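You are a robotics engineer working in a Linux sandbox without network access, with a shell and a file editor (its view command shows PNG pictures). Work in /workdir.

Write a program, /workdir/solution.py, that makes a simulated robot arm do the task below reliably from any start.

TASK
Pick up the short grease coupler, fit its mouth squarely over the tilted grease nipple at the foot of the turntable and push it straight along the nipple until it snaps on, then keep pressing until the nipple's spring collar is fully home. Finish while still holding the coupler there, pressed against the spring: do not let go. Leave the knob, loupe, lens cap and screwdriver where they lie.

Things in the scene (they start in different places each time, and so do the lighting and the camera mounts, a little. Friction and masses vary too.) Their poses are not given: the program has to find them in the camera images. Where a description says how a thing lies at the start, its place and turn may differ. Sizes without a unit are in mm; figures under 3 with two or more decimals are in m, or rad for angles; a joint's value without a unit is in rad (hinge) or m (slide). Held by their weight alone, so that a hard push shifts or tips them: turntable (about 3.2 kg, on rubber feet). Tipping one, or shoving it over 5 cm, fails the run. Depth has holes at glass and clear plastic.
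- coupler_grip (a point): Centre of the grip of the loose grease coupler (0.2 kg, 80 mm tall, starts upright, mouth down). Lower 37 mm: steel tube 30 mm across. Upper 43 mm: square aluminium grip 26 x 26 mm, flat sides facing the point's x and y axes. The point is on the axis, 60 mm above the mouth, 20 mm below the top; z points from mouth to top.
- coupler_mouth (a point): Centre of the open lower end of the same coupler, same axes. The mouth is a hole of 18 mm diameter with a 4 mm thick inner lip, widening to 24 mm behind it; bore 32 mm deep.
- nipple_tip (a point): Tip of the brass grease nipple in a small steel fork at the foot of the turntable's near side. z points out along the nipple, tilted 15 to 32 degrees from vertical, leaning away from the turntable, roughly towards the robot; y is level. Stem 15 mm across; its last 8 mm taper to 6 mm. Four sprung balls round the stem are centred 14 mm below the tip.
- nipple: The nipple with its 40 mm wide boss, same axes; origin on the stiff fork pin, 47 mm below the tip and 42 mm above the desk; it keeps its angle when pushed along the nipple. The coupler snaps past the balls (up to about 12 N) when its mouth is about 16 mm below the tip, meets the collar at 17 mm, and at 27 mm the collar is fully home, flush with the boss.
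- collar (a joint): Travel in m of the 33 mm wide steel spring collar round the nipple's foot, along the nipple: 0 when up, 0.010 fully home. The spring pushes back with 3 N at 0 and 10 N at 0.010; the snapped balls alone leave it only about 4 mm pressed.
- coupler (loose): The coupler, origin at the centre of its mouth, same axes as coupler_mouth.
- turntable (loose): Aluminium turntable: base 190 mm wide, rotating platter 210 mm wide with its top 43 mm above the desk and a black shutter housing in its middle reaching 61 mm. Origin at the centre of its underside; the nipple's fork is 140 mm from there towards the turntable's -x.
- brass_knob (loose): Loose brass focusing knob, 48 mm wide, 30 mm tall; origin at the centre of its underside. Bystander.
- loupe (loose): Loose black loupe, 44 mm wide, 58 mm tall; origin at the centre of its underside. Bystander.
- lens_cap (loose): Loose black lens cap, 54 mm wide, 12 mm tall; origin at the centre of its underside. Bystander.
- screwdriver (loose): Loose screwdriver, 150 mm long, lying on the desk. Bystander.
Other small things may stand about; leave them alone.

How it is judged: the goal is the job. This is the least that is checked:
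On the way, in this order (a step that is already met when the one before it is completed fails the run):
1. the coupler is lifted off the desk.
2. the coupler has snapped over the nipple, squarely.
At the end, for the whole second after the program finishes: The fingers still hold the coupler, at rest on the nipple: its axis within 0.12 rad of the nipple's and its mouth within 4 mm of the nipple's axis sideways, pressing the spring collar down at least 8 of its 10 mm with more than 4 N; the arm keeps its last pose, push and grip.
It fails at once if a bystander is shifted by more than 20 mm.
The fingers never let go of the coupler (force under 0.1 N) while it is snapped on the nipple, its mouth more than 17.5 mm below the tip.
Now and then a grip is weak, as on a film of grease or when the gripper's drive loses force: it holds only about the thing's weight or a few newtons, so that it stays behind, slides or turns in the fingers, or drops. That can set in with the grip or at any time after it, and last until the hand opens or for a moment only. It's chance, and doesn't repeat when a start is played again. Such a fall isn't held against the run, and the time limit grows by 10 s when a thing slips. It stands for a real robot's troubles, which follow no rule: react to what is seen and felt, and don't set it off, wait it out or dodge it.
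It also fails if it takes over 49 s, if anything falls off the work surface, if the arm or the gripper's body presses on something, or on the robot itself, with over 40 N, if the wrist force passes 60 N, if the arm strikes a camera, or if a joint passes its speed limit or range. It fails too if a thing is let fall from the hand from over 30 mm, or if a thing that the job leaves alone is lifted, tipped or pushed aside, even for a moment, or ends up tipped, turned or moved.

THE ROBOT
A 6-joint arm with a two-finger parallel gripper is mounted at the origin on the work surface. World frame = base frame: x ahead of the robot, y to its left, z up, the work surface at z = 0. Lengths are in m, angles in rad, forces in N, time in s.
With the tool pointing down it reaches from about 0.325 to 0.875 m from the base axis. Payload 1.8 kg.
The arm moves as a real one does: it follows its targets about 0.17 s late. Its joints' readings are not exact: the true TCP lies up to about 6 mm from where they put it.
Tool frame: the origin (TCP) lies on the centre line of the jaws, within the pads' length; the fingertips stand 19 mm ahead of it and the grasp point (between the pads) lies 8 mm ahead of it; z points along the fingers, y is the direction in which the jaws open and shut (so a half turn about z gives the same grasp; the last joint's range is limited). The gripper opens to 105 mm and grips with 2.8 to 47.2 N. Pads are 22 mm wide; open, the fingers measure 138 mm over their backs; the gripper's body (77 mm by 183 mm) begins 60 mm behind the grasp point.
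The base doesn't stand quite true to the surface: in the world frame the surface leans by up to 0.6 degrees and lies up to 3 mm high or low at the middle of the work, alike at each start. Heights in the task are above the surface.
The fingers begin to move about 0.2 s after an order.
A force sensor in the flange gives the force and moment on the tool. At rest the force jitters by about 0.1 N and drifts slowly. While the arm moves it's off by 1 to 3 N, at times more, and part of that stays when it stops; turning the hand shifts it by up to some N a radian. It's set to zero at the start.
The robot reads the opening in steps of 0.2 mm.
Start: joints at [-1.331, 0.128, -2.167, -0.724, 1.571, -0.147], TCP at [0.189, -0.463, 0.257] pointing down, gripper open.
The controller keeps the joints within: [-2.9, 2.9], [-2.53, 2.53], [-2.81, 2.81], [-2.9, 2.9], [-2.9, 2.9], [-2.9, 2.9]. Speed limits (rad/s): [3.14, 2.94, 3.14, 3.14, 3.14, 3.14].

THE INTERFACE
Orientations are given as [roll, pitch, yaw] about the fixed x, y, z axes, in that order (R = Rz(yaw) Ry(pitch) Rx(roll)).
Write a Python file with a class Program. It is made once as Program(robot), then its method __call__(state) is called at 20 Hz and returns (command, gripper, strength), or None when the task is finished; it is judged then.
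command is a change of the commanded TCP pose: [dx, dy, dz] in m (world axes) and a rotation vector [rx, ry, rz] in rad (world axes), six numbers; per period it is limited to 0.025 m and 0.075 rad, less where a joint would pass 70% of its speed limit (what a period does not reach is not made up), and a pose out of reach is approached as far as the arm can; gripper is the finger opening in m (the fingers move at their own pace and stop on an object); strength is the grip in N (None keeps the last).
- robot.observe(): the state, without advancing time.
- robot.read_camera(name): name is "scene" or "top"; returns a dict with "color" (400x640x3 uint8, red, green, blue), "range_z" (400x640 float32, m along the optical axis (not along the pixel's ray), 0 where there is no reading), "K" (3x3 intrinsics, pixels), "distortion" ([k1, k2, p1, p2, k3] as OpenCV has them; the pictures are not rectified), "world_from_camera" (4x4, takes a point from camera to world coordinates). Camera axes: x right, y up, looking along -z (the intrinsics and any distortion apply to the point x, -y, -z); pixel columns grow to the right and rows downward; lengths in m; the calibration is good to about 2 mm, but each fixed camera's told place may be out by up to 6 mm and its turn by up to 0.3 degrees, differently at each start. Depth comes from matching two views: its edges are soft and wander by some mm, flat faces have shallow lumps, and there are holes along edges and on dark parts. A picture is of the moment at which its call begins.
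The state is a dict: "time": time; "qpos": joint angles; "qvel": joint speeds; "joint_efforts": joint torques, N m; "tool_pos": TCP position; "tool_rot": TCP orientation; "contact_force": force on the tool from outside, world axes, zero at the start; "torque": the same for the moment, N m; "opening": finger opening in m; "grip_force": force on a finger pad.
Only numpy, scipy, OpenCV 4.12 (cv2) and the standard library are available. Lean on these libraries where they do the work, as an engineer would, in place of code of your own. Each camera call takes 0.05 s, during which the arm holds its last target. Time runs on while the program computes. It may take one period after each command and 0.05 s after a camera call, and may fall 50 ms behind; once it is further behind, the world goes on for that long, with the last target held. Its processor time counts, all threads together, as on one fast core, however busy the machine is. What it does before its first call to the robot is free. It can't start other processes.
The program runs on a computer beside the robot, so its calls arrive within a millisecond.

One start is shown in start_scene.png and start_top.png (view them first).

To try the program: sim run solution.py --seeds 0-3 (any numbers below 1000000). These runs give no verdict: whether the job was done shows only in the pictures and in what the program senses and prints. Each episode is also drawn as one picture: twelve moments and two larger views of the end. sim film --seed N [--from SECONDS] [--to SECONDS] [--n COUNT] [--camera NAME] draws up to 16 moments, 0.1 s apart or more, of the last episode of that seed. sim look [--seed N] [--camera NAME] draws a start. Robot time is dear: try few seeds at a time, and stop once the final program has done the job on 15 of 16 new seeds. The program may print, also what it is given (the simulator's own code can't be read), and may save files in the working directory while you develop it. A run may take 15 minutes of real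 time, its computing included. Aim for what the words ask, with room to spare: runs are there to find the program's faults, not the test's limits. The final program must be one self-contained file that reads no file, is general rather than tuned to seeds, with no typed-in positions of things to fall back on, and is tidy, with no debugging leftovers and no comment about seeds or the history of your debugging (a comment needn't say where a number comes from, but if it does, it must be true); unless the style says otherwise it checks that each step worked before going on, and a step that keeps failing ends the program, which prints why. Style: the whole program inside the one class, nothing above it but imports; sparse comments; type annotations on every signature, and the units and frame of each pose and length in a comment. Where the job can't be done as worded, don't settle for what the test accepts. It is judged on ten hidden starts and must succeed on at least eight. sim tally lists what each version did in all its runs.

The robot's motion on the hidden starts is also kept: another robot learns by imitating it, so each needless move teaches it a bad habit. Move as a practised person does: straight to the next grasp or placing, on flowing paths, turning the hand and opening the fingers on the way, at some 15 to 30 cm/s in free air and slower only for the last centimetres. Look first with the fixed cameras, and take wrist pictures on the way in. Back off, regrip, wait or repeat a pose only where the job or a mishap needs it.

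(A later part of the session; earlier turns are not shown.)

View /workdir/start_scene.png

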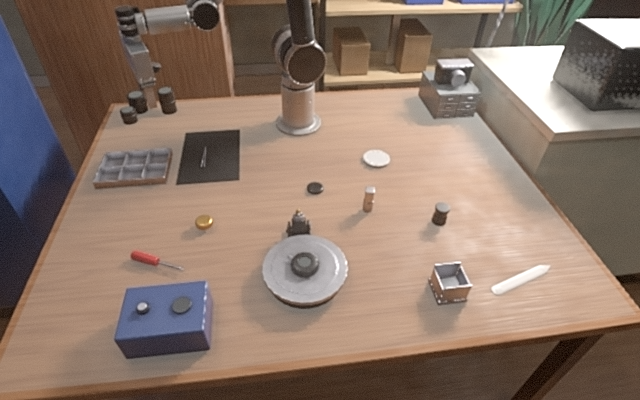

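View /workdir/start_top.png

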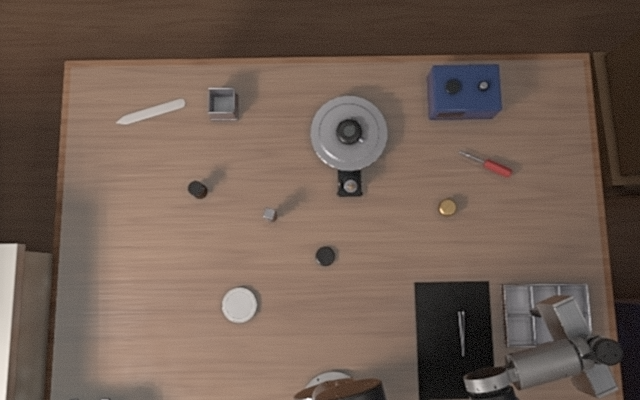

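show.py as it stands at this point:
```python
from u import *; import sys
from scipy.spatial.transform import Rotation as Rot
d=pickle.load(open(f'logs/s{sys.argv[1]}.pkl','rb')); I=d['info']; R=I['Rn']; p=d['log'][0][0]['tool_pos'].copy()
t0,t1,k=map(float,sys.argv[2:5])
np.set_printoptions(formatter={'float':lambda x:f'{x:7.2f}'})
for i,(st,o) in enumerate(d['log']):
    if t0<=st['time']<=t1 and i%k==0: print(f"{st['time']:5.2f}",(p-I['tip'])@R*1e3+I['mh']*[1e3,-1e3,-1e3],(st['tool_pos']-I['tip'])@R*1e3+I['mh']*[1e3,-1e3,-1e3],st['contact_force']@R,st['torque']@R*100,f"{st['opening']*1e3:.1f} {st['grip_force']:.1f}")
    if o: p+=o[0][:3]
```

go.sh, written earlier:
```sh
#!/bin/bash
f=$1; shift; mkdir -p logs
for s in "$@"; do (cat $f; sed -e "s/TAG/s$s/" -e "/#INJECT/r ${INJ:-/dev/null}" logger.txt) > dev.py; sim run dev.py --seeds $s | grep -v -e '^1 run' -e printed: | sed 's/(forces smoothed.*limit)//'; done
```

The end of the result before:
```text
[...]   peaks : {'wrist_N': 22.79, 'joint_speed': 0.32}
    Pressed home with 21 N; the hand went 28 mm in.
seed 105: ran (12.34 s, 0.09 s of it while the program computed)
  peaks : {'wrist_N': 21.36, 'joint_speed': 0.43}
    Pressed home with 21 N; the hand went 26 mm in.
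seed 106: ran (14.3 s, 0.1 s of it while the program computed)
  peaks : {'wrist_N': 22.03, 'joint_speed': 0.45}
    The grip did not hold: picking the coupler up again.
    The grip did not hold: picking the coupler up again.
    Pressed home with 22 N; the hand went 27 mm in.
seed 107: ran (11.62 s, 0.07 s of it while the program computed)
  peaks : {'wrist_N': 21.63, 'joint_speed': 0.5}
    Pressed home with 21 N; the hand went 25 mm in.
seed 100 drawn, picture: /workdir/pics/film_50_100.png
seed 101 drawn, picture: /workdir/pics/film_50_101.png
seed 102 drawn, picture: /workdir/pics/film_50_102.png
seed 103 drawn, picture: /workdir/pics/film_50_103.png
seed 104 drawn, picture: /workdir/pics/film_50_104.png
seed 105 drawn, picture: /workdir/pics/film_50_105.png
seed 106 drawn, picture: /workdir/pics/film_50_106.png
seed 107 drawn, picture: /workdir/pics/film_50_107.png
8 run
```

```bash
cd /workdir; sim film --seed 106 --from 3 --to 9 --n 16; cat solution.py; awk 'length>105' solution.py
```

View /workdir/pics/film_50_106.png

```text
picture: /workdir/pics/part_0_106.png
from collections.abc import Callable, Generator, Sequence
from itertools import product
from typing import Any

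import cv2
import numpy as np
from scipy import ndimage
from scipy.interpolate import BPoly
from scipy.optimize import least_squares
from scipy.spatial import cKDTree
from scipy.spatial.transform import Rotation


class Program:
    """Picks up the grease coupler, snaps it on the nipple and keeps it pressed home.

    Units are m, rad, N and s. Poses are in the world frame unless a comment names another.
    The nipple frame has z out along the nipple, y level and x towards the turntable.
    """

    class Failure(Exception):
        """A step that cannot be completed."""

    PERIOD = 0.05
    UP = np.array([0.0, 0.0, 1.0])
    DOWN = Rotation.from_euler("x", np.pi)  # tool in the frame of a squarely held coupler
    GREYNESS = np.float32([-0.7, 0.0, 1.0])  # RGB weights that set metal off against wood

    # Coupler: m, lengths along its axis from the mouth.
    LENGTH, TUBE_RADIUS, GRIP_WIDTH, GRASP_AT = 0.080, 0.015, 0.026, 0.058
    # Turntable: m, radii from its centre and heights above the desk.
    PLATTER_RADIUS, GROOVE_RADIUS, PLATTER_HEIGHT = 0.105, 0.0815, 0.043
    PIN_RADIUS, PIN_HEIGHT = 0.140, 0.042
    # Nipple: m along its axis from the pin; the collar's radius; the mouth's gap before the push.
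    COLLAR_AT, TIP_AT, COLLAR_RADIUS, STANDOFF = 0.030, 0.047, 0.0165, 0.016
    # Hand: m along tool z (TCP to grasp point, force sensor to TCP) and between the pads.
    PAD_AHEAD, SENSOR_BEHIND, OPEN, NARROW = 0.008, 0.18, 0.066, 0.048
    STRENGTH, HOME_FORCE, MAX_PUSH = 46.0, 17.0, 26.0  # N
    WEAK_TIME = 0.38  # s of low pad force after which the coupler is put down
    # Arm: m, fitted to its joint and tool readings; joint limits in rad.
    SHOULDER, UPPER_ARM, FOREARM, WRIST, SIDESTEP, TOOL = 0.277, 0.3937, 0.3212, 0.2038, 0.0731, 0.1972
    JOINT_LIMITS = np.array([2.9, 2.53, 2.81, 2.9, 2.9, 2.9])

    def __init__(self, robot: Any) -> None:
        self.robot = robot
        self.state: dict = {}
        self.opening = 0.105
        self.pos, self.rot = np.zeros(3), self.DOWN  # commanded TCP pose
        self.tip, self.nipple = np.zeros(3), Rotation.identity()  # nipple frame
        self.mouth_in_hand, self.turn_in_hand = np.zeros(3), self.DOWN  # coupler, tool frame
        self.sensor_to_mouth = np.zeros(3)  # tool frame, free of camera corrections
        self.rays: dict[str, np.ndarray] = {}  # per pixel, at unit depth
        self.desks: dict[str, np.ndarray] = {}  # z = a x + b y + c as each camera has it
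        self.first: dict[str, dict] = {}
        self.shift = np.zeros(3)  # world minus the top camera's positions
        self.scene_error = np.zeros(3)  # the scene camera's positions minus world
        angles = np.linspace(0, 2 * np.pi, 60, endpoint=False)
        self.ring = np.c_[np.cos(angles), np.sin(angles), np.zeros_like(angles)]
        self.job = self.run()

    def __call__(self, state: dict) -> tuple | None:
        self.state = state
        try:
            return next(self.job, None)
        except self.Failure as reason:
            print(f"Giving up: {reason}.")
            return None

    # The job

    def run(self) -> Generator:
        self.pos, self.rot = self.tool_pose()
        base, turn = self.survey()  # the coupler's mouth and axes
        for _ in range(4):
            if (yield from self.pick(base, turn)) and (yield from self.carry()):
                if (yield from self.couple()):
                    return
            if self.holding():
                print("The coupler sits badly in the fingers: gripping it afresh.")
                base, turn = yield from self.set_down()
            else:
                print("The grip did not hold: picking the coupler up again.")
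                yield from self.release(self.OPEN)
            if not self.stands_at(base):
                base, turn = yield from self.find_again()
        raise self.Failure("the coupler could not be brought on to the nipple in four tries")

    def pick(self, base: np.ndarray, turn: Rotation) -> Generator:
        # A nipple close to the robot needs a slanted grasp to keep the elbow within its range.
        for slant in np.arange(0.0, 0.31, 0.05):
            self.plan_grasp(Rotation.from_euler("y", slant) * self.DOWN, self.GRASP_AT * self.UP)
            if self.reachable(*self.tool_at_nipple(self.STANDOFF * self.UP)):
                break
        quarters = round((turn.inv() * self.nipple).as_euler("xyz")[2] / (np.pi / 2))
        pos, rot = self.tool_for(base, turn * Rotation.from_euler("z", quarters * np.pi / 2))
        self.opening = self.OPEN
        rise = self.UP * min(np.linalg.norm(pos - self.pos) / 2, 0.13)
        yield from self.move([pos + rise, pos + 0.75 * rise, pos], rot)
        return (yield from self.grip(self.OPEN))

    def grip(self, reopen: float) -> Generator:
        """Closes, a second time if the pads press weakly; opens again if the width is wrong."""
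        for may_repeat in (True, False):
            self.opening = 0.0
            steady = 0
            for _ in range(30):
                before = self.state["opening"]
                yield self.step(self.pos, self.rot)
                stopped = abs(self.state["opening"] - before) < 0.0003
                steady = steady + 1 if stopped and before < 0.04 else 0
                if steady == 2:
                    break
            if not (self.holding() and self.grip_is_weak()):
                break
            if may_repeat:
                print("The grip is weak: closing again.")
                yield from self.release(self.NARROW)
        if abs(self.state["opening"] - self.GRIP_WIDTH) < 0.0015:
            return True
        yield from self.release(reopen)
        return False

    def release(self, opening: float) -> Generator:
        self.opening = opening
        for _ in range(30):
            yield self.step(self.pos, self.rot)
            if self.state["opening"] > opening - 0.005:
                return
        raise self.Failure("the fingers do not open")

    def carry(self) -> Generator:
        """Brings the mouth in front of the tip; False if the coupler slips on the way."""
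        def secure() -> bool:
            nonlocal seen, weak_for
            weak_for = weak_for + self.PERIOD if self.grip_is_weak() else 0.0
            lifting_off = np.linalg.norm(self.pos - start) < 0.015
            if not self.holding() or weak_for > (self.PERIOD if lifting_off else self.WEAK_TIME):
                return False
            if seen or np.linalg.norm(self.pos - pos) > 0.07:
                return True
            seen = True
            return self.inspect(adopt=False)

        seen, weak_for = False, 0.0
        start, start_rot = self.pos, self.rot
        axis = self.nipple.apply(self.UP)
        pos, rot = self.tool_at_nipple(self.STANDOFF * self.UP)
        path = [self.pos + 0.08 * self.UP, self.pos + 0.15 * self.UP, pos + 0.05 * axis, pos]
        yield from self.move(path, rot, (0.15, 0.92), secure)
        if np.linalg.norm(self.pos - start) < 0.035:
            yield from self.move([start], start_rot)
            yield from self.release(self.OPEN)
            return False
        yield from self.settle()
        if not (self.holding() and self.inspect(adopt=True)) or weak_for > self.WEAK_TIME:
            return False
        if np.linalg.norm(self.pos - pos) > 0.002:
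            pos, rot = self.tool_at_nipple(self.STANDOFF * self.UP)
            yield from self.move([pos + 0.02 * axis, pos], rot)
        return True

    def couple(self) -> Generator:
        """Pushes the coupler on, feeling for the hole if its lip lands on the tip."""
        aim = np.zeros(3)  # mouth, nipple frame
        for _ in range(4):
            home, contact = yield from self.push(aim[:2])
            if home:
                return True
            mouth = self.mouth_at_nipple(*self.tool_pose())
            if contact is None or mouth[2] < -0.014:
                break
            aim = mouth + np.r_[0.006 * contact / np.linalg.norm(contact), 0.008]
            aim[:2] *= min(1.0, 0.012 / np.linalg.norm(aim[:2]))
            print("The lip met the nipple's tip: moving over.")
            pos, rot = self.tool_at_nipple(aim)
            yield from self.move([self.pos + self.nipple.apply(0.012 * self.UP), pos], rot)
            yield from self.settle()
        back = max(self.STANDOFF - self.mouth_at_nipple(self.pos, self.rot)[2], 0.01)
        yield from self.move([self.pos + self.nipple.apply(back * self.UP)], self.rot)
        yield from self.settle()
        self.inspect(adopt=True)
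        return False

    def push(self, aim: np.ndarray) -> Generator:
        """Advances along the nipple until it stalls, giving way sideways. All in the nipple frame.

        Returns whether the collar is home, and the point of contact (x, y) from the mouth's centre.
        """
        aim = aim.copy()
        target = self.mouth_at_nipple(self.pos, self.rot)
        free, loads, heights = [self.wrench()], [], []
        first_resistance, slanted, squared = -np.inf, False, 0.0
        while len(loads) < 240 and self.holding():
            mouth = self.mouth_at_nipple(*self.tool_pose())
            loads.append(self.wrench() - np.mean(free[-10:], axis=0))
            heights.append(mouth[2])
            side, axial = loads[-1][:2], loads[-1][2]
            if len(free) < 4 or (mouth[2] > 0.002 and np.linalg.norm(loads[-1][:3]) < 1.2):
                free.append(self.wrench())
            if axial > 4.0:
                first_resistance = max(first_resistance, mouth[2])
            if (mouth[2] < 0 and np.linalg.norm(mouth[:2]) > 0.016) or abs(squared) > 0.28:
                break  # sliding down the outside of the nipple
            if mouth[2] < -0.055:
                raise self.Failure("the coupler keeps sliding up between the fingers")

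            # A stall is the boss only if it comes deep enough, after the balls and spring gave way.
            snapped = mouth[2] < min(-0.021, first_resistance - 0.007)
            if snapped:
                limit, patience = self.HOME_FORCE, 7
            elif mouth[2] > -0.004:
                limit, patience = 8.0, 7
            else:
                limit, patience = self.MAX_PUSH, 16
            recent = np.array(loads[-patience:])
            if recent[:, 2].min() > limit - 2.0 and np.ptp(heights[-patience:]) < 0.0006:
                fx, fy, fz, mx, my, _ = recent.mean(axis=0)
                lever = (self.nipple.inv() * self.tool_pose()[1]).apply(self.sensor_to_mouth)
                mx, my = [mx, my] - np.cross(lever, [fx, fy, fz])[:2]
                if snapped:
                    print(f"Pressed home with {fz:.0f} N; the hand went {-1000 * mouth[2]:.0f} mm in.")
                return snapped, np.array([-my, mx]) / fz

            side = side * max(0.0, 1 - 0.8 / max(np.linalg.norm(side), 1e-6))
            if axial < limit - 3.0 or np.linalg.norm(side) > 0.5 * axial:
                aim += 6e-5 * side
                if mouth[2] < 0:
                    lead = np.minimum(0.0015 + 3e-4 * abs(side), 0.0035)
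                    aim = np.clip(aim, mouth[:2] - lead, mouth[:2] + lead)
                # Before contact, lean against the sideways wander that joint friction causes.
                lean = np.interp(mouth[2], [-0.006, 0.0, 0.007, 0.011], [0.0, 0.6, 0.6, 0.0])
                wanted = aim + 1.2e-4 * side + lean * (aim - mouth[:2])
                target[:2] += np.clip(wanted - target[:2], -0.0015, 0.0015)
                # On the stem the mouth is on the axis, so a grip far off it means a slanted coupler.
                slanted = mouth[2] < -0.008 and abs(mouth[0]) > (0.0012 if slanted else 0.0035)
                if slanted:
                    angle = 0.007 * np.sign(mouth[0])
                    self.swing_in_hand(angle)
                    squared += angle
                    aim[0] -= angle * self.GRASP_AT
                    target[0] -= angle * self.GRASP_AT
            if axial < limit - 1.0:
                speed = np.interp(target[2], [-0.026, -0.023, 0.0, 0.008], [0.006, 0.013, 0.013, 0.025])
                target[2] -= self.PERIOD * speed
            elif axial > self.MAX_PUSH + 8.0:
                target[2] += 0.0002
            yield self.step(*self.tool_at_nipple(target))
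        return False, None

    # Recovery

    def set_down(self) -> Generator:
        """Stands the held coupler on a free patch of desk and returns its pose."""
        spot, turn = self.free_spot()
        pos, rot = self.tool_for(spot + 0.016 * self.UP, turn)
        sweep = np.linalg.norm((pos - self.pos)[:2]) + 0.1 * (rot * self.rot.inv()).magnitude()
        level = max(self.pos[2], pos[2] + min(0.11, 2 * sweep))
        up, over = np.r_[self.pos[:2], level], np.r_[pos[:2], level]
        yield from self.move([up, up, over, over, pos], rot, (0.15, 0.8), self.holding)
        yield from self.settle()
        unloaded = self.state["contact_force"][2]
        while self.holding() and self.state["contact_force"][2] - unloaded < 2.5:
            if self.pos[2] < pos[2] - 0.05:
                raise self.Failure("the desk was not felt under the coupler")
            yield self.step(self.pos - 0.0007 * self.UP, self.rot)
        yield from self.release(self.OPEN)
        return spot, turn

    def find_again(self) -> Generator:
        """Returns the coupler's upright pose, after standing it up if it has fallen over."""
        for _ in range(3):
            yield from self.clear_view()
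            top = self.look("top", 3)
            points, height = self.moved_thing(top)
            if height > 0.06:
                return self.fit_coupler(top, points.mean(axis=0))
            print("The coupler lies on its side: standing it up.")
            yield from self.stand_up(*self.fit_fallen(top, points))
        raise self.Failure("the coupler does not stay upright")

    def clear_view(self) -> Generator:
        """Swings the arm about its base, away from the nipple, to uncover the desk below."""
        self.opening = self.OPEN
        bearing = self.bearing(self.pos)
        bearing += 0.6 if bearing > self.bearing(self.tip) else -0.6
        turn = Rotation.from_euler("z", bearing)
        out = self.pos - self.rot.apply(self.UP) * np.clip(0.2 - self.pos[2], 0.02, 0.1)
        path = [out, np.r_[out[:2], 0.24], turn.apply([0.45, 0.0, 0.22])]
        yield from self.move(path, turn * self.DOWN, (0.2, 1.0))

    def stand_up(self, centre: np.ndarray, along: np.ndarray) -> Generator:
        """Takes the lying coupler aslant; `along` is its likely direction from mouth to top."""
        point = [-0.006, 0.0, self.GRASP_AT]  # coupler frame; above the axis, to clear the desk
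        for axis in (along, -along):
            lying = Rotation.from_euler("yz", [np.pi / 2, self.bearing(axis)])
            mouth = centre - axis * self.LENGTH / 2
< truncated lines 298-465 >
...ate = self.robot.observe()
        view, before = self.look("scene", 1), self.first["scene"]
        pos, rot = self.tool_pose()
        mouth = pos + rot.apply(self.mouth_in_hand) + self.scene_error
        axes = (rot * self.turn_in_hand).as_matrix()
        grasp = mouth + self.GRASP_AT * axes[:, 2]
        across = self.across_view(view, mouth, axes[:, 2])

        # Depth: the near side, which reads some 11 mm off the axis, gives distance and swing.
        fresh = (view["range_z"] > 0) & (before["range_z"] - view["range_z"] > 0.03)
        x, y, z = ((view["points"][fresh] - grasp) @ axes).T
        reach = np.hypot(x, z)
        grip = (abs(y) < 0.01) & (abs(z) < 0.012) & (abs(x) < 0.03)
        tube = (abs(y) < 0.02) & (z < -0.018) & (reach > 0.028) & (reach < 0.048)
        if min(grip.sum(), tube.sum()) < 10:
            return False
        grip_ahead = np.median(x[grip]) - 0.01
        tube_angle = np.percentile(np.arctan2(x, -z)[tube] - np.arcsin(0.012 / reach[tube]), 75)
        swing = 0.6 * grip_ahead / 0.038 - tube_angle
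        swung = abs(swing) > (0.22 if adopt else 0.4)
        ahead = 0.6 * grip_ahead if swung else 0.4 * (grip_ahead + 0.038 * tube_angle)
        axis = axes @ Rotation.from_euler("y", swing * swung).apply(self.UP)
        grasp = grasp + ahead * axes[:, 0]

        # Colour: the tube's outline against the first picture gives its place in the image.
        def outline(p: np.ndarray) -> tuple:  # offset across and along the axis
            return grasp + edges + p[0] * across + (p[1] - self.GRASP_AT) * axis, normals

        radius = 0.93 * self.TUBE_RADIUS
        wall = np.outer(np.linspace(0.005, 0.032, 8), axis)
        arc = np.linspace(-0.7, 0.7, 8)
        rim = np.outer(np.sin(arc), across) + np.outer(np.cos(arc), np.cross(across, axis))
        edges = np.r_[wall + radius * across, wall - radius * across, radius * rim]
        normals = np.repeat([across, -across, -axis], 8, axis=0)
        change = np.minimum(np.linalg.norm(view["color"] - before["color"], axis=2), 70)
        grid = np.mgrid[-0.012:0.0121:0.002, -0.03:0.0121:0.002].reshape(2, -1).T
        trials = np.array([outline(p)[0] for p in grid])
        contrast = (self.sample(view, change, trials - 0.002 * normals)
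                    - self.sample(view, change, trials + 0.002 * normals)).sum(axis=1)
        (offset, slide), _ = self.fit_outline(view, change, outline, grid[contrast.argmax()], (0.003,))

        if adopt:
            self.swing_in_hand(swing * swung)
            # The picture is little surer than the planned grasp, so the two are blended.
            correction = ahead * axes[:, 0] + 0.65 * offset * across + slide * axis
            self.mouth_in_hand += rot.inv().apply(correction)
        return not swung and slide > -0.011

    def stands_at(self, base: np.ndarray) -> bool:
        view = self.look("scene", 1)
        tall = (view["height"] > 0.045) & (view["height"] < 0.088)
        offsets = (view["points"][tall] - self.scene_error - base)[:, :2]
        offsets = offsets[np.linalg.norm(offsets, axis=1) < 0.028]
        return len(offsets) > 40 and np.linalg.norm(offsets.mean(axis=0)) < 0.015

    def moved_thing(self, top: dict) -> tuple[np.ndarray, float]:
        """Points and height of the largest low thing that stands where nothing else stood."""
        before = self.first["top"]
        arm = ndimage.maximum_filter((top["height"] > 0.11) | (before["height"] > 0.11), 13)
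        risen = (top["height"] - before["height"] > 0.014) & (before["range_z"] > 0) & ~arm
        things = [thing for thing in self.blobs(top, risen) if 80 < len(thing[0]) < 700]
        if not things:
            raise self.Failure("the coupler is no longer in sight")
        points, height = max(things, key=lambda thing: len(thing[0]))
        return points[points[:, 2] > points[:, 2].max() - 0.028], height

    def free_spot(self) -> tuple[np.ndarray, Rotation]:
        """A nearby upright pose on the desk with room for the coupler and for the hand's body."""
        top = self.first["top"]
        points, height = top["points"][::4, ::4], top["height"][::4, ::4]
        radius = np.linalg.norm(points[..., :2], axis=2)
        spots = points[(abs(points[..., 2]) < 0.02) & (radius > 0.45) & (radius < 0.65)][:, :2]
        low, tall = (cKDTree(points[height > least][:, :2]) for least in (0.009, 0.033))
        cost = np.linalg.norm(spots - self.pos[:2], axis=1)
        cost += 10 * np.maximum(0.09 - low.query(spots)[0], 0)
        options = []
        for turn in Rotation.from_euler("z", np.arange(0, 360, 20)[:, None], degrees=True):
            pos, rot = self.tool_for(np.zeros(3), turn)
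            body = (pos - rot.apply(0.09 * self.UP))[:2]
            total = cost + 10 * np.maximum(0.12 - tall.query(spots + body)[0], 0)
            spot = self.on_desk(top, spots[total.argmin()], 0.0) + self.shift
            halfway = Rotation.from_rotvec((rot * self.rot.inv()).as_rotvec() / 2) * self.rot
            twist = abs(self.joints(spot + pos, rot)[5] - self.state["qpos"][5])
            if (twist < 2.5 and self.reachable(spot + pos, rot)
                    and self.reachable(np.r_[(spot + self.pos)[:2] / 2, 0.16], halfway)):
                options.append((total.min() + 0.1 * (rot * self.rot.inv()).magnitude(), spot, turn))
        if not options:
            raise self.Failure("there is no place to stand the coupler")
        return min(options, key=lambda option: option[0])[1:]

    def room_for_hand(self, pos: np.ndarray, rot: Rotation) -> bool:
        """Whether the narrowly opened hand can come straight down to this TCP pose."""
        top = self.first["top"]
        things = top["points"][(top["height"] > 0.012) & (top["height"] < 0.12)] + self.shift - pos
        columns = np.concatenate([things - depth * self.UP for depth in np.arange(0, 0.09, 0.015)])
        x, y, z = rot.inv().apply(columns).T
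        fingers = (abs(x) < 0.013) & (abs(y) < self.NARROW / 2 + 0.017) & (abs(z + 0.02) < 0.038)
        body = (abs(x) < 0.041) & (abs(y) < 0.094) & (abs(z + 0.13) < 0.08)
        return (fingers | body).sum() < 5

    def fit_outline(self, view: dict, image: np.ndarray, outline: Callable, guess: Sequence[float],
                    reaches: Sequence[float], dark_line: bool = False) -> tuple[np.ndarray, float]:
        """Fits outline(p) -> (points, outward normals) to the edge of a bright shape.

        Each pass seeks the edge within its reach (m). Returns p and the edge's contrast.
        """
        p = np.array(guess, dtype=float)
        for reach in reaches:
            points, normals = outline(p)
            steps = np.linspace(-reach, reach, 33)
            profiles = self.sample(view, image, points[:, None] + normals[:, None] * steps[:, None])
            response = -np.gradient(profiles, axis=1)
            if dark_line:
                response = -np.gradient(response, axis=1)
            found = points + normals * steps[response.argmax(axis=1), None]
            peaks = response.max(axis=1)
            weights = np.clip(peaks / max(np.median(peaks), 1e-6), 0, 1) / 0.0005
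            p = p + least_squares(
                lambda change: weights * ((outline(p + change)[0] - found) * normals).sum(axis=1),
                np.zeros_like(p), loss="cauchy", x_scale=0.01, ftol=1e-4).x
        return p, float(response[:, len(steps) // 2].mean())

    @staticmethod
    def sample(view: dict, image: np.ndarray, points: np.ndarray) -> np.ndarray:
        camera = view["world_from_camera"]
        local = (points.reshape(-1, 3) - camera[:3, 3]) @ camera[:3, :3] * [1, -1, -1]
        pixels = cv2.projectPoints(local, np.zeros(3), np.zeros(3), view["K"], view["distortion"])[0]
        values = ndimage.map_coordinates(image, pixels[:, 0].T[::-1], order=3, prefilter=False)
        return values.reshape(points.shape[:-1])

    @staticmethod
    def blobs(view: dict, mask: np.ndarray) -> list[tuple[np.ndarray, float]]:
        """Points and greatest height of each connected part of the mask."""
        labels, _ = ndimage.label(mask)
        parts = [(box, labels[box] == i) for i, box in enumerate(ndimage.find_objects(labels), 1)]
        return [(view["points"][box][part], view["height"][box][part].max()) for box, part in parts]

    @staticmethod
    def on_desk(view: dict, xy: Sequence[float], height: float) -> np.ndarray:
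        a, b, c = view["desk"]
        return np.array([xy[0] - a * height, xy[1] - b * height, a * xy[0] + b * xy[1] + c + height])

    @staticmethod
    def across_view(view: dict, at: np.ndarray, axis: np.ndarray) -> np.ndarray:
        """Unit vector square to both the axis and the line of sight."""
        across = np.cross(axis, view["world_from_camera"][:3, 3] - at)
        return across / np.linalg.norm(across)

    @staticmethod
    def bearing(vector: np.ndarray) -> float:
        return float(np.arctan2(vector[1], vector[0]))

    # Feeling and moving

    def holding(self) -> bool:
        return 0.02 < self.state["opening"] < 0.04

    def grip_is_weak(self) -> bool:
        return self.state["grip_force"] < 0.75 * self.STRENGTH

    def wrench(self) -> np.ndarray:
        """Force (N) and moment (N m) at the flange, in the nipple's axes."""
        return self.nipple.inv().apply([self.state["contact_force"], self.state["torque"]]).ravel()

    def tool_pose(self) -> tuple[np.ndarray, Rotation]:
        return np.array(self.state["tool_pos"]), Rotation.from_euler("xyz", self.state["tool_rot"])

    def plan_grasp(self, tool_in_coupler: Rotation, point: Sequence[float]) -> None:
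        """Sets the coupler's pose in the hand for pads on this point of the coupler's frame."""
        self.turn_in_hand = tool_in_coupler.inv()
        self.mouth_in_hand = self.PAD_AHEAD * self.UP - self.turn_in_hand.apply(point)
        self.sensor_to_mouth = self.mouth_in_hand + self.SENSOR_BEHIND * self.UP

    def tool_for(self, mouth: np.ndarray, turn: Rotation) -> tuple[np.ndarray, Rotation]:
        """The TCP pose that gives the held coupler this pose."""
        rot = turn * self.turn_in_hand.inv()
        return mouth - rot.apply(self.mouth_in_hand), rot

    def swing_in_hand(self, angle: float) -> None:
        """Takes the coupler to have turned by this angle about its y axis through the pads."""
        grasp = self.mouth_in_hand + self.turn_in_hand.apply(self.GRASP_AT * self.UP)
        self.turn_in_hand = self.turn_in_hand * Rotation.from_euler("y", angle)
        self.mouth_in_hand = grasp - self.turn_in_hand.apply(self.GRASP_AT * self.UP)

    def joints(self, pos: np.ndarray, rot: Rotation) -> np.ndarray:
        """Joint angles for one TCP pose or a row of them."""
        x_axis, _, z_axis = np.moveaxis(rot.as_matrix(), -1, 0)
        x, y, z = (pos - self.TOOL * z_axis).T
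        radius = np.sqrt(np.maximum(x * x + y * y - self.SIDESTEP**2, 1e-6))
        base = np.arctan2(y, x) - np.arctan2(self.SIDESTEP, radius)
        cos, sin = np.cos(base), np.sin(base)
        zx, zy, zz = z_axis.T
        pitch = np.arctan2(-zz, zx * cos + zy * sin)  # wrist link from the vertical
        out, up = radius - self.WRIST * np.sin(pitch), z - self.SHOULDER - self.WRIST * np.cos(pitch)
        upper, fore = self.UPPER_ARM, self.FOREARM
        elbow = np.arccos(np.clip((out**2 + up**2 - upper**2 - fore**2) / (2 * upper * fore), -1, 1))
        shoulder = np.arctan2(out, up) - np.arctan2(fore * np.sin(elbow), upper + fore * np.cos(elbow))
        link = np.array([np.sin(pitch) * cos, np.sin(pitch) * sin, np.cos(pitch)]).T
        twist = np.arctan2((np.cross(link, x_axis) * z_axis).sum(axis=-1), (link * x_axis).sum(axis=-1))
        return np.array([base, shoulder, -elbow, pitch - shoulder - elbow,
                         np.arccos(zx * sin - zy * cos), twist]).T

    def reachable(self, pos: np.ndarray, rot: Rotation) -> bool:
        """Whether the joints have room to spare and the wrist stays well above the desk."""
        q = self.joints(pos, rot)
        wrist = self.SHOULDER + self.UPPER_ARM * np.cos(q[1]) + self.FOREARM * np.cos(q[1] - q[2])
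        return bool((abs(q) < self.JOINT_LIMITS - 0.05).all()
                    and q[2] < -0.4 and q[4] > 0.3 and wrist > 0.13)

    def tool_at_nipple(self, mouth: np.ndarray) -> tuple[np.ndarray, Rotation]:
        """The TCP pose for a coupler square to the nipple, its mouth given in the nipple frame."""
        return self.tool_for(self.tip + self.nipple.apply(mouth), self.nipple)

    def mouth_at_nipple(self, pos: np.ndarray, rot: Rotation) -> np.ndarray:
        """The mouth in the nipple frame for this TCP pose."""
        return self.nipple.inv().apply(pos + rot.apply(self.mouth_in_hand) - self.tip)

    def move(self, controls: Sequence[np.ndarray], rot: Rotation, turning: tuple = (0.0, 0.85),
             go_on: Callable[[], bool] | None = None, top_speed: float = 0.28) -> Generator:
        """Takes the TCP along a Bezier curve, turning over the given share of its length.

        Brakes on the way once go_on() is False.
        """
        path = BPoly(np.array([self.pos, *controls])[:, None], [0, 1])(np.linspace(0, 1, 200))
        # Bow outwards where the curve would fold the elbow by passing close to the base.
        radius = np.linalg.norm(path[:, :2], axis=1)
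        dip = np.maximum(min(radius[0], radius[-1]) - radius, 0)
        path[:, :2] *= (1 + dip**2 / (dip + 0.15) / radius)[:, None]
        legs = np.maximum(np.linalg.norm(np.diff(path, axis=0), axis=1), 1e-9)
        gone = np.r_[0, np.cumsum(legs)]
        start, rotvec = self.rot, (rot * self.rot.inv()).as_rotvec()
        turned = (1 - np.cos(np.interp(gone / gone[-1], turning, [0, np.pi]))) / 2
        speed = np.minimum(top_speed, np.sqrt(2 * np.minimum(0.6 * gone, 0.3 * (gone[-1] - gone))))
        joints = self.joints(path, Rotation.from_rotvec(np.outer(turned, rotvec)) * start)
        durations = np.max([2 * legs / (speed[1:] + speed[:-1]),
                            np.diff(turned) * np.linalg.norm(rotvec) / 1.2,
                            abs(np.diff(np.unwrap(joints, axis=0), axis=0)).max(axis=1) / 1.6], axis=0)
        times = np.r_[0, np.cumsum(durations)]
        now, pace = 0.0, 1.0
        while now < times[-1] and pace > 0.1:
            if pace < 1 or (go_on is not None and not go_on()):
                pace -= 0.2
            now += pace * self.PERIOD
            pos = np.array([np.interp(now, times, column) for column in path.T])
            yield self.step(pos, Rotation.from_rotvec(rotvec * np.interp(now, times, turned)) * start)

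    def settle(self) -> Generator:
        """Lets the arm catch up with its target."""
        for _ in range(3):
            yield self.step(self.pos, self.rot)

    def step(self, pos: np.ndarray, rot: Rotation) -> tuple:
        command = np.r_[pos - self.pos, (rot * self.rot.inv()).as_rotvec()]
        self.pos, self.rot = pos, rot
        return command, self.opening, self.STRENGTH
```

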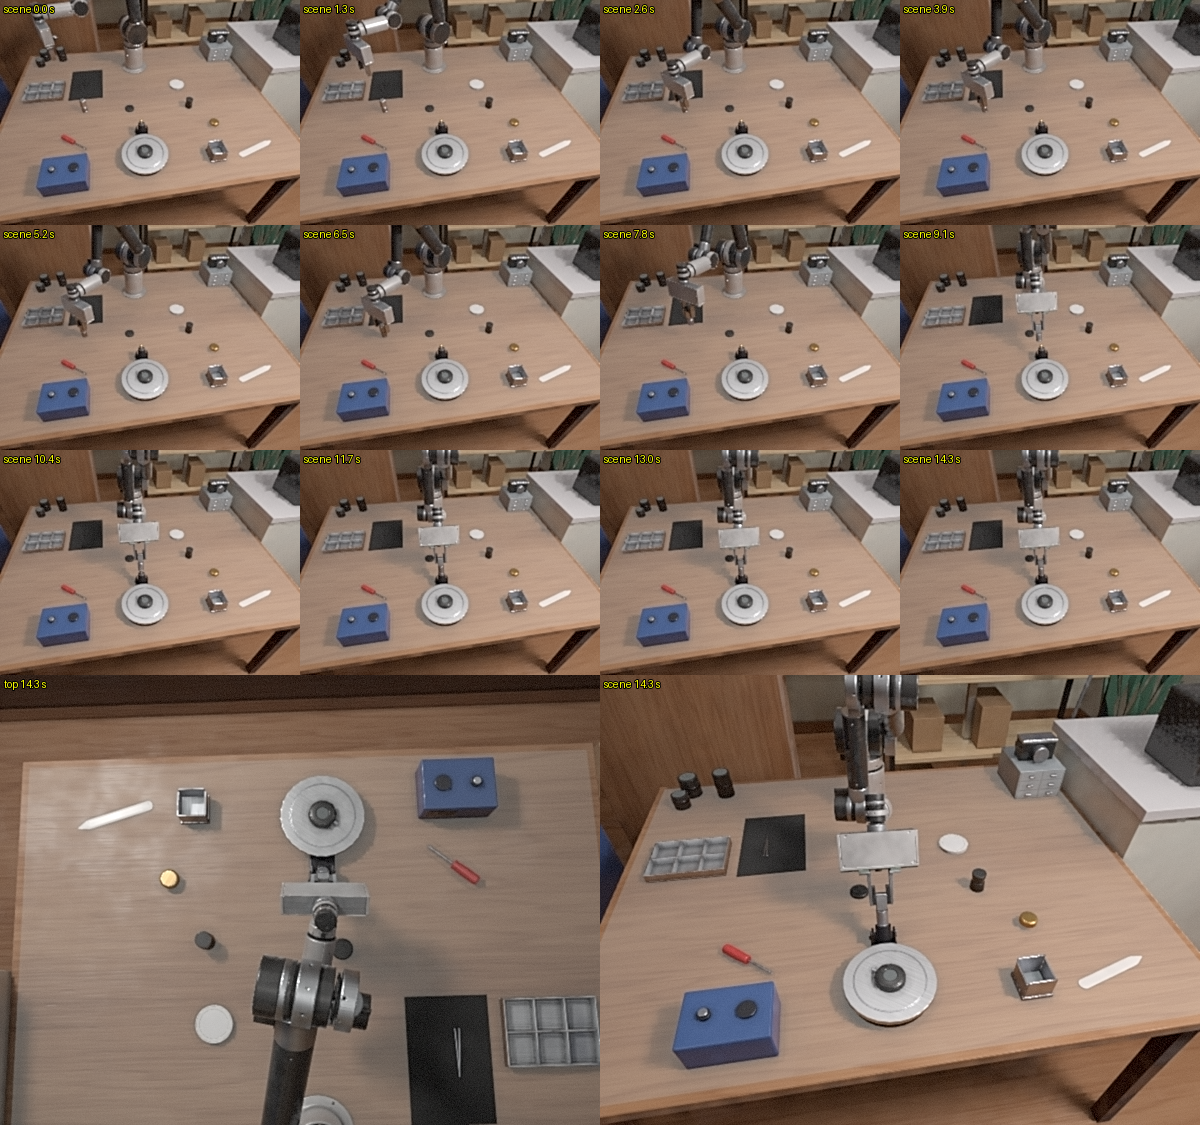

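```bash
cd /workdir; ./go.sh solution.py 106; python3 show.py 106 2.7 3.8 1; sim run solution.py --seeds 108-115 | sed 's/(forces smoothed.*limit)//' | grep -v printed:
```

```text
seed 106: ran (11.4 s, 0.1 s of it while the program computed)
  peaks : {'wrist_N': 21.91, 'joint_speed': 0.45}
    Pressed home with 21 N; the hand went 28 mm in.
    push 9.05 True [11.  -2.6] mouth [  0.7  -0.1 -27.5]
    nip [ 0.599 -0.033  0.089] [-29.5  -1.8] endF [-4.7 -0.1 23.1] [-5.2  0.1 23. ] min 22.5 weak [] [] roterr [-0.1 -0.4  0. ] qmax [1.33 0.92 2.48 2.13 1.71 0.25]
seed 106 drawn, picture: /workdir/pics/film_51_106.png
 2.70 [-165.26 -298.00    6.63] [-163.66 -298.58    8.02] [  -0.84   -0.78    0.98] [   0.38    2.74    1.61] 45.2 0.0
 2.75 [-165.26 -298.00    6.63] [-163.76 -298.56    7.94] [  -1.08   -0.08    0.75] [  -0.54    0.01    0.88] 36.0 0.0
 2.80 [-165.26 -298.00    6.63] [-163.82 -298.51    7.84] [   0.37    0.29    0.83] [  14.30  -16.95   -6.92] 26.5 0.5
 2.85 [-165.26 -298.00    6.63] [-163.88 -298.59    7.79] [   0.62   -0.32    4.39] [   3.18    7.94    0.87] 25.7 45.8
 2.90 [-165.26 -298.00    6.63] [-163.85 -298.60    7.77] [   0.03   -0.07    4.10] [  10.72   23.34   -2.94] 25.7 45.8
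 2.95 [-165.26 -298.00    6.63] [-163.86 -298.62    7.75] [   0.54    0.27    4.99] [  14.36   29.49   -6.56] 25.7 45.8
 3.00 [-164.72 -298.00    7.59] [-163.86 -298.64    7.75] [   1.00    0.68    6.16] [  18.58   32.45   -8.74] 25.7 45.8
 3.05 [-163.77 -298.00    9.27] [-163.84 -298.63    7.75] [   1.03    0.64    6.14] [  17.37   31.72   -8.65] 25.7 45.8
 3.10 [-161.92 -297.99   12.52] [-163.85 -298.63    7.74] [   0.70    0.65    6.05] [  19.25   32.29   -9.60] 25.7 45.8
 3.15 [-159.32 -297.94   17.08] [-163.83 -298.62    7.79] [  -0.20    0.14    2.96] [  12.83   24.23   -5.00] 25.7 45.8
 3.20 [-155.94 -297.77   22.91] [-164.27 -298.06    8.14] [  -2.33   -0.40   -1.41] [  -0.19    0.25    0.83] 25.7 45.8
 3.25 [-151.73 -297.29   29.98] [-164.32 -297.19    9.86] [  -2.63   -0.04   -2.62] [   1.69    3.71    1.20] 25.7 45.8
 3.30 [-146.58 -296.21   38.19] [-162.41 -296.88   13.91] [  -1.95   -0.03   -2.36] [   0.28    1.56    4.03] 25.7 45.8
 3.35 [-140.40 -293.98   47.31] [-159.08 -296.85   19.80] [  -2.08   -0.60   -1.41] [  -1.25    0.88    4.64] 25.7 45.8
 3.40 [-133.06 -289.90   56.88] [-155.20 -296.42   26.87] [  -1.48   -0.54   -2.29] [  -2.72   -0.31    5.11] 25.7 45.8
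 3.45 [-124.82 -283.34   65.95] [-150.64 -294.81   34.70] [  -2.80   -1.20   -2.13] [  -5.46    2.45    5.97] 25.7 45.8
 3.50 [-116.54 -274.76   73.24] [-145.10 -291.96   43.18] [  -1.98   -0.67   -1.56] [  -5.72    5.16    6.60] 25.7 45.8
 3.55 [-108.52 -264.69   78.69] [-138.03 -287.92   52.18] [  -2.70   -1.01   -1.39] [  -3.65    7.37    7.44] 25.7 45.8
 3.60 [-100.87 -253.61   82.50] [-129.09 -283.00   61.26] [  -3.18   -0.19   -0.72] [  -3.61    8.75    4.11] 25.7 45.8
 3.65 [ -93.62 -241.90   84.98] [-118.76 -276.85   69.70] [  -1.15   -2.16   -1.06] [  -6.15    1.27    7.94] 25.7 45.8
 3.70 [ -86.75 -229.78   86.39] [-109.29 -268.28   76.40] [  -1.67   -2.27   -0.94] [  -7.38   -1.43    8.39] 25.7 45.8
 3.75 [ -80.25 -217.40   86.96] [-102.56 -257.29   80.49] [  -2.93    0.82   -0.36] [   0.78    9.84    4.53] 25.7 45.8
 3.80 [ -74.07 -204.84   86.83] [ -96.20 -245.52   83.12] [  -2.81   -1.23   -0.10] [   3.44   11.04    0.37] 25.7 45.8
seed 108: ran (12.4 s, 0.1 s of it while the program computed)
  peaks : {'wrist_N': 20.11, 'joint_speed': 0.34}
    Pressed home with 20 N; the hand went 28 mm in.
seed 109: ran (12.39 s, 0.09 s of it while the program computed)
  peaks : {'wrist_N': 25.07, 'joint_speed': 0.42}
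    Pressed home with 24 N; the hand went 23 mm in.
seed 110: ran (10.9 s, 0.1 s of it while the program computed)
  peaks : {'wrist_N': 21.12, 'joint_speed': 0.32}
    Pressed home with 20 N; the hand went 28 mm in.
seed 111: ran (12.55 s, 0.1 s of it while the program computed)
  peaks : {'wrist_N': 23.09, 'joint_speed': 0.46}
    Pressed home with 22 N; the hand went 32 mm in.
seed 112: ran (11.04 s, 0.09 s of it while the program computed)
  peaks : {'wrist_N': 20.0, 'joint_speed': 0.24}
    Pressed home with 20 N; the hand went 27 mm in.
seed 113: ran (10.57 s, 0.12 s of it while the program computed)
  peaks : {'wrist_N': 26.49, 'joint_speed': 0.41}
    Pressed home with 25 N; the hand went 26 mm in.
seed 114: ran (11.5 s, 0.1 s of it while the program computed)
  peaks : {'wrist_N': 23.84, 'joint_speed': 0.5}
    Pressed home with 21 N; the hand went 27 mm in.
seed 115: ran (12.82 s, 0.07 s of it while the program computed)
  peaks : {'wrist_N': 20.19, 'joint_speed': 0.27}
    Pressed home with 21 N; the hand went 29 mm in.
seed 108 drawn, picture: /workdir/pics/film_59_108.png
seed 109 drawn, picture: /workdir/pics/film_59_109.png
seed 110 drawn, picture: /workdir/pics/film_59_110.png
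seed 111 drawn, picture: /workdir/pics/film_59_111.png
seed 112 drawn, picture: /workdir/pics/film_59_112.png
seed 113 drawn, picture: /workdir/pics/film_59_113.png
seed 114 drawn, picture: /workdir/pics/film_59_114.png
seed 115 drawn, picture: /workdir/pics/film_59_115.png
8 run
```

```bash
cd /workdir; python3 - <<'E'
import cv2,numpy as np
t=[]
for s in range(100,116):
    im=cv2.imread(f'pics/film_{50 if s<108 else 59}_{s}.png')[790:1010,790:1010]
    im=cv2.resize(im,None,fx=2,fy=2,interpolation=cv2.INTER_CUBIC); cv2.putText(im,str(s),(5,25),0,.8,(0,255,255),2); t.append(im)
cv2.imwrite('o.png',np.vstack([np.hstack(t[i:i+4]) for i in range(0,16,4)]))
E
./go.sh solution.py 109 111; python3 show.py 109 9.8 12.6 3; echo; python3 show.py 111 9 12.8 3; sim tally | tail -25; grep -n -i -e seed -e DEV -e debug solution.py
```

View /workdir/o.png

```text
seed 109: ran (13.33 s, 0.08 s of it while the program computed)
  peaks : {'wrist_N': 25.27, 'joint_speed': 0.42}
    Pressed home with 24 N; the hand went 22 mm in.
    push 10.98 True [10.  -4.9] mouth [  2.5   0.9 -22. ]
    nip [ 0.537 -0.037  0.091] [-24.   -8.8] endF [-6.  -0.1 25.9] [-6.1  0.3 25.9] min 25.8 weak [] [] roterr [-0.1 -0.5  0. ] qmax [1.33 0.87 2.51 2.13 1.6  1.17]
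seed 109 drawn, picture: /workdir/pics/film_60_109.png
seed 111: ran (12.69 s, 0.09 s of it while the program computed)
  peaks : {'wrist_N': 24.61, 'joint_speed': 0.45}
    Pressed home with 22 N; the hand went 27 mm in.
    push 10.34 True [19.7 -0.2] mouth [ -2.5   0.1 -27.2]
    nip [ 0.469 -0.107  0.09 ] [-24.    7.4] endF [-5.5  2.1 25.7] [-5.5  2.3 25.8] min 25.3 weak [] [] roterr [-0.2 -0.4  0.1] qmax [1.33 0.85 2.73 2.28 1.82 0.61]
seed 111 drawn, picture: /workdir/pics/film_61_111.png
 9.88 [   0.12    1.40  -14.67] [   0.98    0.63  -11.56] [   0.18    0.42    0.91] [  58.06   30.57   -5.85] 25.7 45.9
10.03 [   0.23    1.51  -16.62] [   0.89    0.75  -13.80] [   0.69   -0.59   -0.34] [  32.23   15.40   -5.62] 25.7 45.9
10.18 [   0.39    1.62  -18.57] [   0.84    0.77  -15.84] [  -0.48   -1.28    1.95] [  17.29   40.40   -4.69] 25.7 45.9
10.33 [   0.28    1.62  -20.52] [   0.91    0.80  -17.51] [  -1.85   -1.73    3.90] [   3.16   68.06   -4.44] 25.7 45.9
10.48 [   0.21    1.58  -22.47] [   0.95    0.84  -19.43] [  -2.02   -1.71    5.36] [ -10.06   73.28   -7.02] 25.7 45.9
10.63 [   0.14    1.59  -24.31] [   0.96    0.84  -21.37] [  -1.94   -2.42    6.88] [ -16.87   73.09   -5.62] 25.7 45.9
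10.78 [   0.10    1.56  -24.81] [   1.60    0.94  -21.96] [  -6.18   -2.14   21.44] [ -14.88  147.47   -5.74] 25.7 45.9
10.93 [   0.10    1.56  -24.81] [   1.95    0.98  -21.99] [  -6.66   -1.87   23.87] [ -18.88  163.35   -6.77] 25.7 45.9
11.08 [   0.10    1.56  -24.81] [   1.97    0.99  -22.00] [  -7.06   -1.95   23.69] [ -18.40  167.07   -6.95] 25.7 45.9
11.23 [   0.10    1.56  -24.81] [   1.97    0.97  -22.01] [  -6.82   -2.17   24.06] [ -18.98  168.20   -6.17] 25.7 45.9
11.38 [   0.10    1.56  -24.81] [   1.96    1.00  -22.00] [  -7.01   -1.97   23.64] [ -18.61  168.34   -5.86] 25.7 45.9
11.53 [   0.10    1.56  -24.81] [   1.96    0.97  -22.01] [  -6.63   -2.22   24.16] [ -17.92  168.02   -6.75] 25.7 45.9
11.68 [   0.10    1.56  -24.81] [   1.97    0.98  -21.99] [  -7.08   -2.18   23.96] [ -19.86  168.12   -6.86] 25.7 45.9
11.83 [   0.10    1.56  -24.81] [   1.97    0.98  -22.00] [  -6.79   -2.25   24.21] [ -17.92  166.72   -5.68] 25.7 45.9
11.98 [   0.10    1.56  -24.81] [   1.98    0.97  -21.99] [  -6.82   -2.11   23.70] [ -19.62  168.78   -6.02] 25.7 45.9

 9.14 [  -3.90    1.01  -23.26] [  -2.99    0.38  -20.30] [  -1.78    1.69    0.85] [ -16.56   46.87   -3.89] 25.7 46.0
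 9.29 [  -4.03    0.99  -24.91] [  -3.11    0.37  -22.05] [  -2.87    2.85    5.76] [   5.46   61.41   -1.56] 25.7 46.0
 9.44 [  -4.09    1.04  -26.05] [  -3.13    0.40  -23.55] [  -1.78    2.45    7.00] [   6.47   44.60   -1.04] 25.7 46.0
 9.59 [  -4.07    1.04  -26.95] [  -3.12    0.39  -24.76] [  -1.43    2.90    7.60] [   5.24   32.01   -1.48] 25.7 46.0
 9.74 [  -4.10    1.05  -27.85] [  -3.06    0.39  -25.61] [  -1.75    2.92    8.39] [  10.22   38.47    0.14] 25.7 46.0
 9.89 [  -4.11    1.06  -28.75] [  -3.05    0.41  -26.44] [  -1.67    3.23    9.08] [  10.92   39.09   -0.55] 25.7 46.0
10.04 [  -4.35    1.21  -29.65] [  -2.97    0.40  -27.01] [  -4.20    3.97   15.34] [  37.06   86.73    0.74] 25.7 46.0
10.19 [  -4.35    1.21  -29.95] [  -3.01    0.41  -27.18] [  -6.42    4.26   23.39] [  54.35  124.52    2.27] 25.7 46.0
10.34 [  -4.35    1.21  -29.95] [  -2.97    0.40  -27.20] [  -6.93    4.95   24.83] [  56.49  130.01    0.92] 25.7 46.0
10.49 [  -4.35    1.21  -29.95] [  -2.98    0.38  -27.21] [  -6.73    4.79   25.03] [  58.15  130.78    2.94] 25.7 46.0
10.64 [  -4.35    1.21  -29.95] [  -2.99    0.40  -27.21] [  -7.00    4.73   24.70] [  57.92  131.67    1.07] 25.7 46.0
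10.79 [  -4.35    1.21  -29.95] [  -2.97    0.39  -27.21] [  -7.01    4.88   24.79] [  57.74  131.75    3.00] 25.7 46.0
10.94 [  -4.35    1.21  -29.95] [  -2.98    0.40  -27.21] [  -7.10    5.05   24.53] [  56.89  132.27    2.58] 25.7 46.0
11.09 [  -4.35    1.21  -29.95] [  -2.97    0.39  -27.20] [  -6.80    4.79   24.91] [  57.14  132.02    0.77] 25.7 46.0
11.24 [  -4.35    1.21  -29.95] [  -2.98    0.38  -27.20] [  -6.78    5.00   25.15] [  59.19  131.29    1.05] 25.7 46.0
11.39 [  -4.35    1.21  -29.95] [  -2.98    0.40  -27.20] [  -7.01    5.18   24.95] [  58.12  131.56    2.40] 25.7 46.0
versions 1-29: 34 runs
version 30, dev.py: 1 runs, on seeds 19; peak wrist force 24 N, highest fall 0 mm, largest shift of a thing to be left alone 0 mm
version 31, dev.py: 1 runs, on seeds 22; peak wrist force 22 N, highest fall 0 mm, largest shift of a thing to be left alone 0 mm
version 32, dev.py: 1 runs, on seeds 11; peak wrist force 18 N, highest fall 0 mm, largest shift of a thing to be left alone 0 mm
version 33, dev.py: 1 runs, on seeds 11; peak wrist force 22 N, highest fall 0 mm, largest shift of a thing to be left alone 0 mm
version 34, dev.py: 1 runs, on seeds 13; peak wrist force 28 N, highest fall 0 mm, largest shift of a thing to be left alone 0 mm
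version 35, dev.py: 1 runs, on seeds 3; peak wrist force 6 N, highest fall 68 mm, largest shift of a thing to be left alone 16 mm
version 36, dev.py: 1 runs, on seeds 23; peak wrist force 24 N, highest fall 0 mm, largest shift of a thing to be left alone 0 mm
version 37, dev.py: 1 runs, on seeds 3; peak wrist force 4 N, highest fall 76 mm, largest shift of a thing to be left alone 0 mm
version 38, solution.py as it stands: 16 runs, on seeds 100-115; peak wrist force 26 N, highest fall 0 mm, largest shift of a thing to be left alone 0 mm
version 39, dev.py: 1 runs, on seeds 106; peak wrist force 22 N, highest fall 0 mm, largest shift of a thing to be left alone 0 mm
version 40, dev.py: 1 runs, on seeds 109; peak wrist force 25 N, highest fall 0 mm, largest shift of a thing to be left alone 0 mm
version 41, dev.py: 1 runs, on seeds 111; peak wrist force 25 N, highest fall 0 mm, largest shift of a thing to be left alone 0 mm
```

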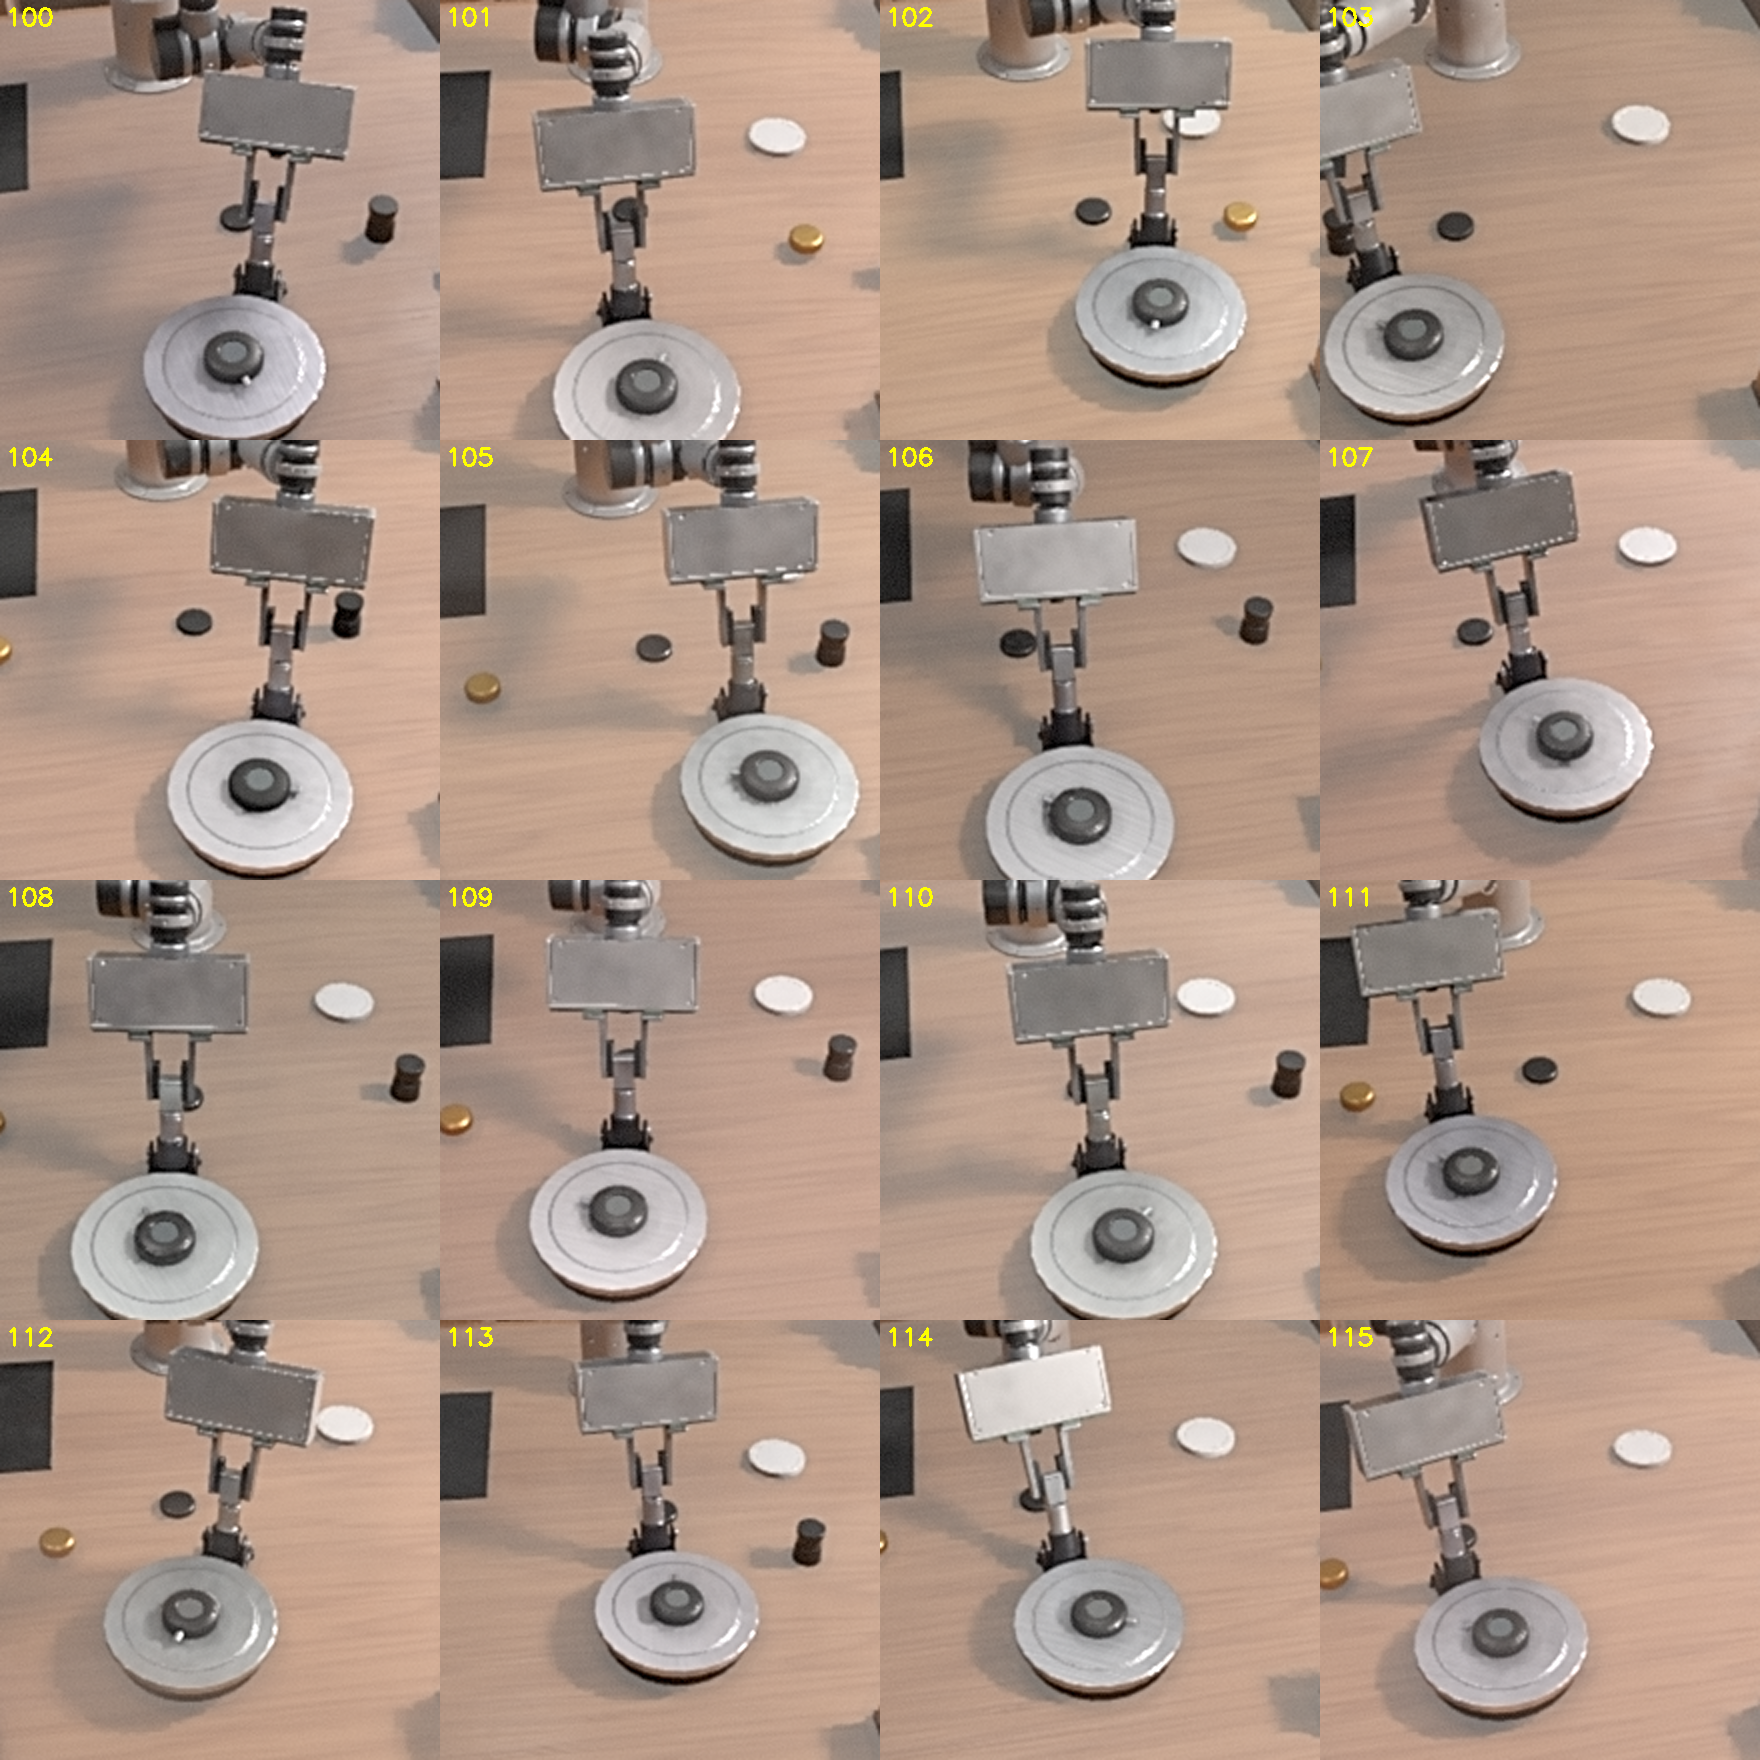

